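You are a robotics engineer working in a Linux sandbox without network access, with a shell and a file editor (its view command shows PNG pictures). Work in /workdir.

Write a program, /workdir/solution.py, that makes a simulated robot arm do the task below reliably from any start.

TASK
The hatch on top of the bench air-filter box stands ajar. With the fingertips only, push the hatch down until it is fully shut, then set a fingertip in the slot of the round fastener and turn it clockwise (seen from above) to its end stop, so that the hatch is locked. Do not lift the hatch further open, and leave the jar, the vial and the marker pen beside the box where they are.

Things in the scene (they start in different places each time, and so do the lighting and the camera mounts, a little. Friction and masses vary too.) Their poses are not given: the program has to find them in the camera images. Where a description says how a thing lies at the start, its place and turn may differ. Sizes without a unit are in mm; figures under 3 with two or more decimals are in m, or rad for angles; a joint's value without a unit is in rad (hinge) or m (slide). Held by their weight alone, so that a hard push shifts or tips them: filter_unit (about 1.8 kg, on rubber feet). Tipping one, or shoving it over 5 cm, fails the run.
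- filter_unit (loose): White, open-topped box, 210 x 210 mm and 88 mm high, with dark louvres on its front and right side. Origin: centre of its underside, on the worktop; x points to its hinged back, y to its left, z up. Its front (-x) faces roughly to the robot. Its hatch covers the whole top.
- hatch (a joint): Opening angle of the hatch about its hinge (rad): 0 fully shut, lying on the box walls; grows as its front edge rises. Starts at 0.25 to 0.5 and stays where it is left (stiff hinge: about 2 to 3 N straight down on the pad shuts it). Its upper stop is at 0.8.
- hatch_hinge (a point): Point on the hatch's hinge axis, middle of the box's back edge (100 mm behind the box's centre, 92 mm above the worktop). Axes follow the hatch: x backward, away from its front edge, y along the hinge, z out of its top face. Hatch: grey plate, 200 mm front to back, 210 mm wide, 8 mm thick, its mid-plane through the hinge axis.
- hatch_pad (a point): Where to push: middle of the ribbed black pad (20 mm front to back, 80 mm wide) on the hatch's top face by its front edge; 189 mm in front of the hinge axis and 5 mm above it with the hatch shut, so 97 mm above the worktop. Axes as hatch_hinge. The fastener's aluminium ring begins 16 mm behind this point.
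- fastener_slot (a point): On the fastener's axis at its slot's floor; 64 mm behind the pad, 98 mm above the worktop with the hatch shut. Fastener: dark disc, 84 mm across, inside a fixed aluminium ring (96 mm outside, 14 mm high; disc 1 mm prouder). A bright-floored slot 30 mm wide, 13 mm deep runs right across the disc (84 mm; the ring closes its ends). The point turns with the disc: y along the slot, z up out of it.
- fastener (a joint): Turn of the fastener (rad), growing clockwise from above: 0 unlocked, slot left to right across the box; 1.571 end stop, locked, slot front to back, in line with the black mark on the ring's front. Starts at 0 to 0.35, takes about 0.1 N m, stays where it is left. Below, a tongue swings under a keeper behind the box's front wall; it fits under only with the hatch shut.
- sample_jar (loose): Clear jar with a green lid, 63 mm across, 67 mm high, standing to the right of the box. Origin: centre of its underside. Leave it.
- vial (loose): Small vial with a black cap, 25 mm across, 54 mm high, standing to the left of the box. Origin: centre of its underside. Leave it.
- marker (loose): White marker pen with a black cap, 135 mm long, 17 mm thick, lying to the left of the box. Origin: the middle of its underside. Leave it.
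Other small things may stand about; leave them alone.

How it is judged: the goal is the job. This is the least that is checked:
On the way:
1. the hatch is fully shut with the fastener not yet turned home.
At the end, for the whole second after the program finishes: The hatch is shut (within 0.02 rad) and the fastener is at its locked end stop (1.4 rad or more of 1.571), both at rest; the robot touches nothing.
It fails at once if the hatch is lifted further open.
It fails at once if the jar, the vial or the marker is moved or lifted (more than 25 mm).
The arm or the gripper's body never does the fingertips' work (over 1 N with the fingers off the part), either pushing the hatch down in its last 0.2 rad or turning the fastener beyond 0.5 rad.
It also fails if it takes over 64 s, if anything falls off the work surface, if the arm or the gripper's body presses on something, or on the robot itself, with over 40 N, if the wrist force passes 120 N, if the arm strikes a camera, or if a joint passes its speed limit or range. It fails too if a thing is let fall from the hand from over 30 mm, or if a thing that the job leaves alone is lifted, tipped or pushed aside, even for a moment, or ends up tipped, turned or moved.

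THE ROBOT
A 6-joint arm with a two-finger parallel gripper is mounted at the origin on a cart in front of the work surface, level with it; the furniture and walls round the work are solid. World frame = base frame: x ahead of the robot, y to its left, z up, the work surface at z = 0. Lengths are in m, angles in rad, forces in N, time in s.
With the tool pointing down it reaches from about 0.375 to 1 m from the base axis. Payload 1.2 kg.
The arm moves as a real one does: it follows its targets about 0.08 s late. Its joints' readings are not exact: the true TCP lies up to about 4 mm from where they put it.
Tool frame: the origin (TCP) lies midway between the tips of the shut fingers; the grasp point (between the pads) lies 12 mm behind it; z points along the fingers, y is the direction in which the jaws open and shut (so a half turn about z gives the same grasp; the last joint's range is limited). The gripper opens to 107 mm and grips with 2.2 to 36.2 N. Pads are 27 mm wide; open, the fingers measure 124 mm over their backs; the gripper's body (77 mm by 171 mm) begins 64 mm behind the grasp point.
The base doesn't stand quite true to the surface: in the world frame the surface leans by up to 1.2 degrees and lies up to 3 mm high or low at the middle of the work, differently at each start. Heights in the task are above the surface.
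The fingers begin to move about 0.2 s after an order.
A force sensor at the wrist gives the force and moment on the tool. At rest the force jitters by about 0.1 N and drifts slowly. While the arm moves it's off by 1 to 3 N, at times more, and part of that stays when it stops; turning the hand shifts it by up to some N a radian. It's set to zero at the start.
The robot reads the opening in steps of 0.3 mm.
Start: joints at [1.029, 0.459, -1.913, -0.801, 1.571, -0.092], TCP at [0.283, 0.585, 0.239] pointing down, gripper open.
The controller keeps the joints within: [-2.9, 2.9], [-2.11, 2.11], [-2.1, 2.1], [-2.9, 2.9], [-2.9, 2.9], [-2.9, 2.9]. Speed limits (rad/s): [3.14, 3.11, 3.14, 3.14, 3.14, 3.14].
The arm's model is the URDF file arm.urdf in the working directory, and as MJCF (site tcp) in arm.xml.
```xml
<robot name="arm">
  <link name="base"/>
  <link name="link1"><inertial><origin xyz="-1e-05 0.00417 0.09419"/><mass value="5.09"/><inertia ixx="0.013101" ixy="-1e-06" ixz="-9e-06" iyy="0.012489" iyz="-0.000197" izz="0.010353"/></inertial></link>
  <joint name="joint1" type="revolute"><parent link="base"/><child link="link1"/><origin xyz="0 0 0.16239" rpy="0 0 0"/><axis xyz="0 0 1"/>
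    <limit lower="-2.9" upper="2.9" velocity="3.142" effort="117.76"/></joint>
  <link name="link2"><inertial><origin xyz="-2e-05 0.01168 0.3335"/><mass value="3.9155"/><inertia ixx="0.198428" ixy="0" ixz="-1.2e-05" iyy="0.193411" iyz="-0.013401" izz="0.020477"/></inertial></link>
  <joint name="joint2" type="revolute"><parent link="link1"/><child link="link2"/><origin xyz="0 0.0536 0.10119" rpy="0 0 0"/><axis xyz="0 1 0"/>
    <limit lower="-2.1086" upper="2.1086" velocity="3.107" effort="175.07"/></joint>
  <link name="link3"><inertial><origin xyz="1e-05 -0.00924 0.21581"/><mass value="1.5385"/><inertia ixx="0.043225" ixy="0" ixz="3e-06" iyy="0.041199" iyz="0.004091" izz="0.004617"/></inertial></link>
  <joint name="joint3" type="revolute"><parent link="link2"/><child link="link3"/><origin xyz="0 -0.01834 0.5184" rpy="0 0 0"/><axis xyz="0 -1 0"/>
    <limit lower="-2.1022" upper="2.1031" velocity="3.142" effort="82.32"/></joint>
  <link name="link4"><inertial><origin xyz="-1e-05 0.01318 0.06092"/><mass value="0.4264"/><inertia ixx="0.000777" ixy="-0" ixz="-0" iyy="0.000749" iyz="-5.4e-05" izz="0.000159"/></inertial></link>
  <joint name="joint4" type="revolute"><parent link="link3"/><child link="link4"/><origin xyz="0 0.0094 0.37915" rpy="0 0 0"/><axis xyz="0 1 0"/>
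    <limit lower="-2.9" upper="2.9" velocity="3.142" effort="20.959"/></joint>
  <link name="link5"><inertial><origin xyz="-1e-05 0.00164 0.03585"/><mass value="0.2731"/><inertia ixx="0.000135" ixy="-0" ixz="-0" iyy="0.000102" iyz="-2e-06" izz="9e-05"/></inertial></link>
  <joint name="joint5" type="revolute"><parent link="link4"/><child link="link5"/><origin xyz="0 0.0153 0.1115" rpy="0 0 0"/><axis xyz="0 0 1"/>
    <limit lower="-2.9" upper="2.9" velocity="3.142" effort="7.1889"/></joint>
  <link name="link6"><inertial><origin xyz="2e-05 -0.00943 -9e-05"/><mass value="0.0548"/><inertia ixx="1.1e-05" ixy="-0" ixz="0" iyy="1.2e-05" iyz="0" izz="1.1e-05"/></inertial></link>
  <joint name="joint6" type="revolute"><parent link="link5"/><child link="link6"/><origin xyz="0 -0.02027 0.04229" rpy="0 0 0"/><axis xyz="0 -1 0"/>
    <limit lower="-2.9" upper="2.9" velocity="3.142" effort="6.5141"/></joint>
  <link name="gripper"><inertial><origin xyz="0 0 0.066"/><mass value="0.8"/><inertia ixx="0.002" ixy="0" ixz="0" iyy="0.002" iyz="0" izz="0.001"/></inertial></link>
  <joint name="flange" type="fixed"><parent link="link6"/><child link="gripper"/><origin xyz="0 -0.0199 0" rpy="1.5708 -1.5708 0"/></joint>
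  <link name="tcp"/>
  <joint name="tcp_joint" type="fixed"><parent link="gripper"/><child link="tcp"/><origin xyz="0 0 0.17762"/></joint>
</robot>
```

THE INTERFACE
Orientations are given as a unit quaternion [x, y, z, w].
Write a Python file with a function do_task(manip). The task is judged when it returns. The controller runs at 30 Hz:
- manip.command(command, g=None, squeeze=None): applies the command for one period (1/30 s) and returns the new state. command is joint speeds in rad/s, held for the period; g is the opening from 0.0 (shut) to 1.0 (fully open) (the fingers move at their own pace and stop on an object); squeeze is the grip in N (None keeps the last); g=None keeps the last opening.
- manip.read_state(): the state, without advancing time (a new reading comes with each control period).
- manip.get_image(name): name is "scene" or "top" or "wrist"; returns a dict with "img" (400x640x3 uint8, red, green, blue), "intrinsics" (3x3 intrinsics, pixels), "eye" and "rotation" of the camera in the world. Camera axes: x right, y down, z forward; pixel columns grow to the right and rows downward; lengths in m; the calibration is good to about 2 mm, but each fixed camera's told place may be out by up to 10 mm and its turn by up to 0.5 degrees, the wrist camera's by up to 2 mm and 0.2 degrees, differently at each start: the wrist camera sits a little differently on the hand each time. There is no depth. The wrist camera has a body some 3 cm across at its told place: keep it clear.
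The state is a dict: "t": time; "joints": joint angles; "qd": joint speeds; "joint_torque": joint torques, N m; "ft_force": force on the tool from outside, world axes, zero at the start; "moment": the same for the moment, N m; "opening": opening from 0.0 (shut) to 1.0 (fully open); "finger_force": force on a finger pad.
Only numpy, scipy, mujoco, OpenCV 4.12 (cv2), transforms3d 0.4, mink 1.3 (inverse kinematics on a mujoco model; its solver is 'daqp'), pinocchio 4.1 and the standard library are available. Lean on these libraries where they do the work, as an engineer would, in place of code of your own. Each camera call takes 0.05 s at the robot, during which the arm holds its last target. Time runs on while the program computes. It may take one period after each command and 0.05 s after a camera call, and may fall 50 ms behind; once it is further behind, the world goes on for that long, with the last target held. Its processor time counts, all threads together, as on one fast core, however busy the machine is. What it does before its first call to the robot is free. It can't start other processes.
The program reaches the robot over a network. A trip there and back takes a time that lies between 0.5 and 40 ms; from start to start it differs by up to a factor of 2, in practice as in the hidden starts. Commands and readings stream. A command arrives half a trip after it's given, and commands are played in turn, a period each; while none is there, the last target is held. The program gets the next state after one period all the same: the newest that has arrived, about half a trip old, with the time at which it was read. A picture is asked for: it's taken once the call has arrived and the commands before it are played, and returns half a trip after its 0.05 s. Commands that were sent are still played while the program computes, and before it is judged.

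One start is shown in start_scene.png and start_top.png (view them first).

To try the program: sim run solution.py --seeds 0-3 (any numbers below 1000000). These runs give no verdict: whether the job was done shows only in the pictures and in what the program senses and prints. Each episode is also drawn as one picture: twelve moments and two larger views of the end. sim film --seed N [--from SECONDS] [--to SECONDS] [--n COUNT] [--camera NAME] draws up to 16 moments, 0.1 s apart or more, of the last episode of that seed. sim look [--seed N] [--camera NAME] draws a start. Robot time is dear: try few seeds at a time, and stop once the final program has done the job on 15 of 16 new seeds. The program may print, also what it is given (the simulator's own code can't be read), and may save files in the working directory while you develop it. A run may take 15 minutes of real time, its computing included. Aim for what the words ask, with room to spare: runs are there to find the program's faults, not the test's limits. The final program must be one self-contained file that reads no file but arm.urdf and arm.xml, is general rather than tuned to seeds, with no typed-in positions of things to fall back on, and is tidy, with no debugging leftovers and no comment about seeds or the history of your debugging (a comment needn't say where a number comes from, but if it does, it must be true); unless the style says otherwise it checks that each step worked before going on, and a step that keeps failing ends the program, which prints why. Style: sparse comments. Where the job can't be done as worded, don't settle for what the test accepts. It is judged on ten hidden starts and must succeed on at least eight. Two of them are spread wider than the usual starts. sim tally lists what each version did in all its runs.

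View /workdir/start_scene.png

View /workdir/start_top.png

```bash
cd /workdir; ls -la; cat arm.xml; sim --help; sim run --help; sim film --help; sim look --help; nproc
```

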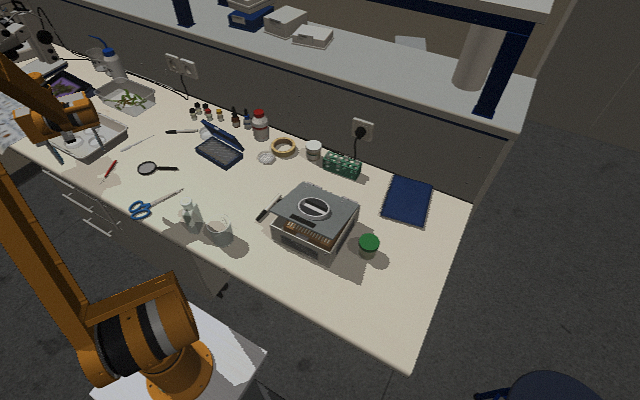

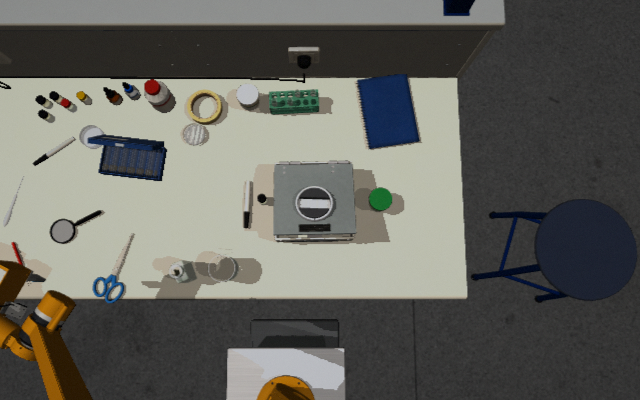

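```text
total 808
drwxr-xr-x  3 agent agent   4096 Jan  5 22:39 .
drwxr-xr-x 23 root  root    4096 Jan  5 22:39 ..
-rw-r--r--  1 agent agent   3038 Jan  1  1970 arm.urdf
-rw-r--r--  1 agent agent   2074 Jan  1  1970 arm.xml
drwxr-xr-x  2 agent agent   4096 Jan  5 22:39 pics
-rw-r--r--  1 agent agent 453620 Jan  1  1970 start_scene.png
-rw-r--r--  1 agent agent 348343 Jan  1  1970 start_top.png
<mujoco model="arm">
  <compiler angle="radian" eulerseq="XYZ"/>
  <worldbody>
    <body name="link1" pos="0 0 0.16239" euler="0 0 0">
      <joint name="joint1" axis="0 0 1" range="-2.9 2.9" armature="2.62"/>
      <inertial pos="-1e-05 0.00417 0.09419" mass="5.09" fullinertia="0.013101 0.012489 0.010353 -1e-06 -9e-06 -0.000197"/>
      <body name="link2" pos="0 0.0536 0.10119" euler="0 0 0">
        <joint name="joint2" axis="0 1 0" range="-2.1086 2.1086" armature="6.61"/>
        <inertial pos="-2e-05 0.01168 0.3335" mass="3.9155" fullinertia="0.198428 0.193411 0.020477 0 -1.2e-05 -0.013401"/>
        <body name="link3" pos="0 -0.01834 0.5184" euler="0 0 0">
          <joint name="joint3" axis="0 -1 0" range="-2.1022 2.1031" armature="0.94"/>
          <inertial pos="1e-05 -0.00924 0.21581" mass="1.5385" fullinertia="0.043225 0.041199 0.004617 0 3e-06 0.004091"/>
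          <body name="link4" pos="0 0.0094 0.37915" euler="0 0 0">
            <joint name="joint4" axis="0 1 0" range="-2.9 2.9" armature="0.122"/>
            <inertial pos="-1e-05 0.01318 0.06092" mass="0.4264" fullinertia="0.000777 0.000749 0.000159 -0 -0 -5.4e-05"/>
            <body name="link5" pos="0 0.0153 0.1115" euler="0 0 0">
              <joint name="joint5" axis="0 0 1" range="-2.9 2.9" armature="0.0224"/>
              <inertial pos="-1e-05 0.00164 0.03585" mass="0.2731" fullinertia="0.000135 0.000102 9e-05 -0 -0 -2e-06"/>
              <body name="link6" pos="0 -0.02027 0.04229" euler="0 0 0">
                <joint name="joint6" axis="0 -1 0" range="-2.9 2.9" armature="0.013"/>
                <inertial pos="2e-05 -0.00943 -9e-05" mass="0.0548" fullinertia="1.1e-05 1.2e-05 1.1e-05 -0 0 0"/>
                <body name="gripper" pos="0 -0.0199 0" euler="1.5708 -1.5708 0">
                  <inertial pos="0 0 0.066" mass="0.8" diaginertia="0.002 0.002 0.001"/>
                  <site name="tcp" pos="0 0 0.17762"/>
                </body>
              </body>
            </body>
          </body>
        </body>
      </body>
    </body>
  </worldbody>
</mujoco>usage: sim [-h] {run,look,film,tally} ...

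positional arguments:
  {run,look,film,tally}

options:
  -h, --help            show this help message and exit
usage: sim run [-h] [--seeds SEEDS] [--film] program

positional arguments:
  program

options:
  -h, --help     show this help message and exit
  --seeds SEEDS
  --film
usage: sim film [-h] [--seed SEED] [--from START] [--to STOP] [--n N]
                [--camera CAMERA]

options:
  -h, --help       show this help message and exit
  --seed SEED
  --from START
  --to STOP
  --n N
  --camera CAMERA
usage: sim look [-h] [--seed SEED] [--camera CAMERA]

options:
  -h, --help       show this help message and exit
  --seed SEED
  --camera CAMERA
4
```

```bash
cd /workdir; for s in 1 2 3 4 5 6; do sim look --seed $s --camera top; done; sim look --seed 1 --camera wrist; sim look --seed 1 --camera scene; ls pics; sim tally
```

```text
picture: /workdir/pics/look_1.png
picture: /workdir/pics/look_2.png
picture: /workdir/pics/look_3.png
picture: /workdir/pics/look_4.png
picture: /workdir/pics/look_5.png
picture: /workdir/pics/look_6.png
picture: /workdir/pics/look_7.png
picture: /workdir/pics/look_8.png
look_1.png
look_2.png
look_3.png
look_4.png
look_5.png
look_6.png
look_7.png
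look_8.png
no runs yet
```

```bash
cd /workdir; python3 -c "
import cv2,numpy as np
I=[cv2.imread(f'pics/look_{i}.png') for i in range(1,9)]
print([i.shape for i in I])
I=[cv2.resize(i,(640,400)) for i in I]
cv2.imwrite('m.png',np.vstack([np.hstack(I[i:i+2]) for i in range(0,8,2)]))"
```

View /workdir/m.png

```text
[(400, 640, 3), (400, 640, 3), (400, 640, 3), (400, 640, 3), (400, 640, 3), (400, 640, 3), (400, 640, 3), (400, 640, 3)]
```

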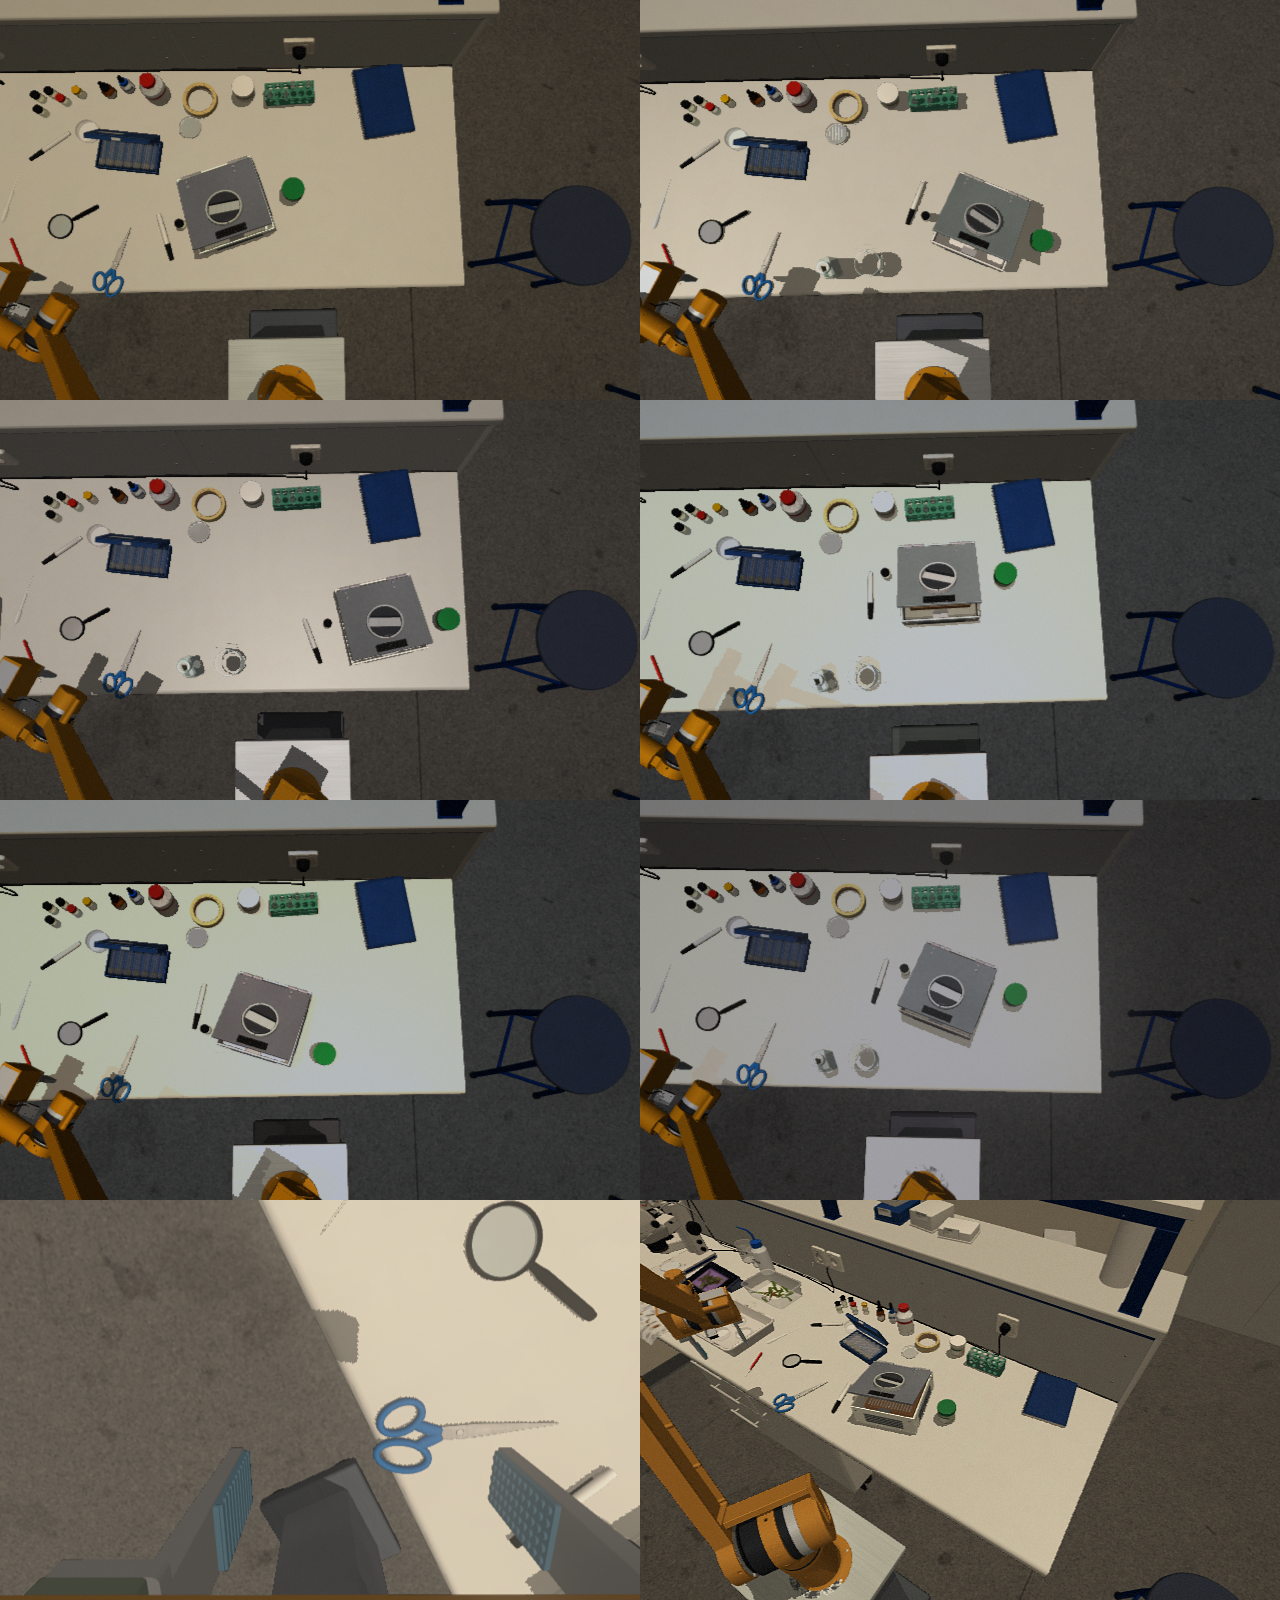

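```bash
cd /workdir; mkdir -p data; cat > probe.py <<'E'
import numpy as np, pickle, time
def do_task(manip):
    s=manip.read_state()
    d={n:manip.get_image(n) for n in ("top","scene","wrist")}
    d['s']=s
    k=int(abs(d['top']['eye'][0])*1e7)%100000
    pickle.dump(d,open(f'data/start_{k}.pkl','wb'))
    np.set_printoptions(precision=4,suppress=True)
    print(k,s)
    for n in ("top","scene","wrist"): print(n,{a:b for a,b in d[n].items() if a!='img'})
E
sim run probe.py --seeds 0-3; ls data pics
```

```text
seed 0: ran (1.51 s)
  peaks (forces smoothed over 0.04 s; joint_speed as a share of its limit): {'wrist_N': 0.02, 'joint_speed': 0.0}
  printed:
    42076 {'t': 0.0, 'joints': array([ 1.0286,  0.4591, -1.9133, -0.8   ,  1.5708, -0.0924]), 'qd': array([ 0.0017, -0.001 , -0.0033, -0.0018, -0.0028, -0.0003]), 'joint_torque': array([ -0.0856, -21.0732,   8.1182,  -1.9539,  -0.009 ,   0.0047]), 'ft_force': array([0., 0., 0.]), 'moment': array([-0.0001, -0.0008,  0.0005]), 'finger_force': 0.0, 'opening': 1.0011052828774825}
    top {'intrinsics': array([[504.1529,   0.    , 311.7946],
           [  0.    , 504.1529, 198.6455],
           [  0.    ,   0.    ,   1.    ]]), 'eye': array([ 0.3442, -0.0671,  1.4324]), 'rotation': array([-0.7046,  0.7053, -0.0519,  0.0584])}
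    scene {'intrinsics': array([[348.4319,   0.    , 313.8334],
           [  0.    , 348.4319, 198.4909],
           [  0.    ,   0.    ,   1.    ]]), 'eye': array([-0.0353, -0.4496,  0.9469]), 'rotation': array([ 0.8167, -0.4704,  0.1503, -0.2986])}
    wrist {'intrinsics': array([[384.4325,   0.    , 327.5887],
           [  0.    , 384.4325, 204.7553],
           [  0.    ,   0.    ,   1.    ]]), 'eye': array([0.2982, 0.6648, 0.3955]), 'rotation': array([ 0.965 , -0.2204, -0.0318,  0.1389])}
seed 1: ran (1.53 s)
  peaks (forces smoothed over 0.04 s; joint_speed as a share of its limit): {'wrist_N': 0.04, 'joint_speed': 0.0}
  printed:
    21111 {'t': 0.0, 'joints': array([ 1.0286,  0.4591, -1.9129, -0.8001,  1.5708, -0.0924]), 'qd': array([-0.0006,  0.0008, -0.0026,  0.0006,  0.0039,  0.0027]), 'joint_torque': array([ -0.3151, -20.746 ,   9.0055,  -1.9664,  -0.0022,   0.0108]), 'ft_force': array([0., 0., 0.]), 'moment': array([0.0088, 0.0058, 0.0033]), 'finger_force': 0.0, 'opening': 1.0011052828774825}
    top {'intrinsics': array([[504.1529,   0.    , 311.7946],
           [  0.    , 504.1529, 198.6455],
           [  0.    ,   0.    ,   1.    ]]), 'eye': array([ 0.3621, -0.0587,  1.4248]), 'rotation': array([-0.6993,  0.7125, -0.0423,  0.0394])}
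    scene {'intrinsics': array([[348.4319,   0.    , 313.8334],
           [  0.    , 348.4319, 198.4909],
           [  0.    ,   0.    ,   1.    ]]), 'eye': array([-0.002 , -0.4184,  0.9563]), 'rotation': array([ 0.8236, -0.4598,  0.156 , -0.2931])}
    wrist {'intrinsics': array([[384.4325,   0.    , 327.5887],
           [  0.    , 384.4325, 204.7553],
           [  0.    ,   0.    ,   1.    ]]), 'eye': array([0.2982, 0.6649, 0.3957]), 'rotation': array([ 0.965 , -0.2204, -0.0317,  0.1387])}
seed 2: ran (1.53 s)
  peaks (forces smoothed over 0.04 s; joint_speed as a share of its limit): {'wrist_N': 0.02, 'joint_speed': 0.0}
  printed:
    32009 {'t': 0.0, 'joints': array([ 1.0286,  0.4591, -1.9133, -0.8   ,  1.5708, -0.0924]), 'qd': array([-0.0012, -0.0015,  0.0024,  0.0007,  0.0024, -0.0024]), 'joint_torque': array([ -0.0309, -21.1774,   8.0864,  -1.9506,  -0.0067,  -0.0085]), 'ft_force': array([0., 0., 0.]), 'moment': array([-0.0001,  0.0013,  0.001 ]), 'finger_force': 0.0, 'opening': 1.0011052828774825}
    top {'intrinsics': array([[504.1529,   0.    , 311.7946],
           [  0.    , 504.1529, 198.6455],
           [  0.    ,   0.    ,   1.    ]]), 'eye': array([ 0.3232, -0.0899,  1.4538]), 'rotation': array([-0.6937,  0.7159, -0.0486,  0.0626])}
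    scene {'intrinsics': array([[348.4319,   0.    , 313.8334],
           [  0.    , 348.4319, 198.4909],
           [  0.    ,   0.    ,   1.    ]]), 'eye': array([-0.0449, -0.4493,  0.945 ]), 'rotation': array([ 0.8221, -0.4579,  0.159 , -0.2986])}
    wrist {'intrinsics': array([[384.4325,   0.    , 327.5887],
           [  0.    , 384.4325, 204.7553],
           [  0.    ,   0.    ,   1.    ]]), 'eye': array([0.2982, 0.6648, 0.3955]), 'rotation': array([ 0.965 , -0.2204, -0.0318,  0.1389])}
seed 3: ran (1.51 s)
  peaks (forces smoothed over 0.04 s; joint_speed as a share of its limit): {'wrist_N': 0.02, 'joint_speed': 0.0}
  printed:
    43922 {'t': 0.0, 'joints': array([ 1.0286,  0.4585, -1.9133, -0.8   ,  1.5708, -0.0924]), 'qd': array([-0.0017,  0.0017,  0.0002,  0.0019, -0.001 , -0.0022]), 'joint_torque': array([  0.3476, -23.5556,   8.0768,  -1.9367,   0.0145,  -0.0015]), 'ft_force': array([0., 0., 0.]), 'moment': array([-0.0069,  0.0011,  0.0053]), 'finger_force': 0.0, 'opening': 1.0011052828774825}
    top {'intrinsics': array([[504.1529,   0.    , 311.7946],
           [  0.    , 504.1529, 198.6455],
           [  0.    ,   0.    ,   1.    ]]), 'eye': array([ 0.3144, -0.0782,  1.4428]), 'rotation': array([-0.7003,  0.7094, -0.0537,  0.0587])}
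    scene {'intrinsics': array([[348.4319,   0.    , 313.8334],
           [  0.    , 348.4319, 198.4909],
           [  0.    ,   0.    ,   1.    ]]), 'eye': array([-0.0496, -0.429 ,  0.9415]), 'rotation': array([ 0.8333, -0.4321,  0.1709, -0.2996])}
    wrist {'intrinsics': array([[384.4325,   0.    , 327.5887],
           [  0.    , 384.4325, 204.7553],
           [  0.    ,   0.    ,   1.    ]]), 'eye': array([0.2981, 0.6648, 0.3959]), 'rotation': array([ 0.965 , -0.2204, -0.0317,  0.1386])}
4 run
data:
start_21111.pkl
start_32009.pkl
start_42076.pkl
start_43922.pkl

pics:
look_1.png
look_2.png
look_3.png
look_4.png
look_5.png
look_6.png
look_7.png
look_8.png
```

```bash
cd /workdir; cat > a.py <<'E'
import numpy as np, pickle, mujoco, glob, cv2
from scipy.spatial.transform import Rotation as R
np.set_printoptions(precision=4,suppress=True)
m=mujoco.MjModel.from_xml_path('arm.xml');D=mujoco.MjData(m)
d=pickle.load(open('data/start_42076.pkl','rb'))
D.qpos[:]=d['s']['joints'];mujoco.mj_kinematics(m,D)
p=D.site_xpos[0];M=D.site_xmat[0].reshape(3,3)
print(p,M)
w=d['wrist'];print(M.T@(w['eye']-p));print(M.T@R.from_quat(w['rotation']).as_matrix())
def bp(c,u,v,z):
    r=R.from_quat(c['rotation']).apply(np.linalg.solve(c['intrinsics'],[u,v,1]));return c['eye']+r*(z-c['eye'][2])/r[2]
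for uv in [(314,203,.15),(465,297,0),(458,78,0),(100,298,0),(178,270,.1),(300,24,.35),(300,24,.45)]: print(uv,bp(d['top'],*uv))
T=[]
for k,(u,v) in zip((42076,21111,32009,43922),[(314,203),(224,207),(342,217),(385,222)]):
    d=pickle.load(open(f'data/start_{k}.pkl','rb'))
    T.append(cv2.resize(d['top']['img'][v-60:v+60,u-70:u+70,::-1],None,fx=5,fy=5,interpolation=cv2.INTER_NEAREST))
cv2.imwrite('m.png',np.vstack([np.hstack(T[:2]),np.hstack(T[2:])]))
E
python3 a.py
```

View /workdir/m.png

```text
[0.2825 0.5851 0.2379] [[ 0.4348  0.9005 -0.0008]
 [ 0.9005 -0.4348 -0.0013]
 [-0.0015 -0.0002 -1.    ]]
[ 0.0784 -0.0206 -0.1577]
[[ 0.0007 -0.9598 -0.2806]
 [ 1.      0.0007  0.0002]
 [-0.     -0.2806  0.9598]]
(314, 203, 0.15) [ 0.5346 -0.0609  0.15  ]
(465, 297, 0) [ 0.2917 -0.4802  0.    ]
(458, 78, 0) [ 0.9328 -0.4897  0.    ]
(100, 298, 0) [0.2889 0.5393 0.    ]
(178, 270, 0.1) [0.3649 0.2963 0.1   ]
(300, 24, 0.35) [ 0.921  -0.0301  0.35  ]
(300, 24, 0.45) [ 0.8677 -0.0335  0.45  ]
```

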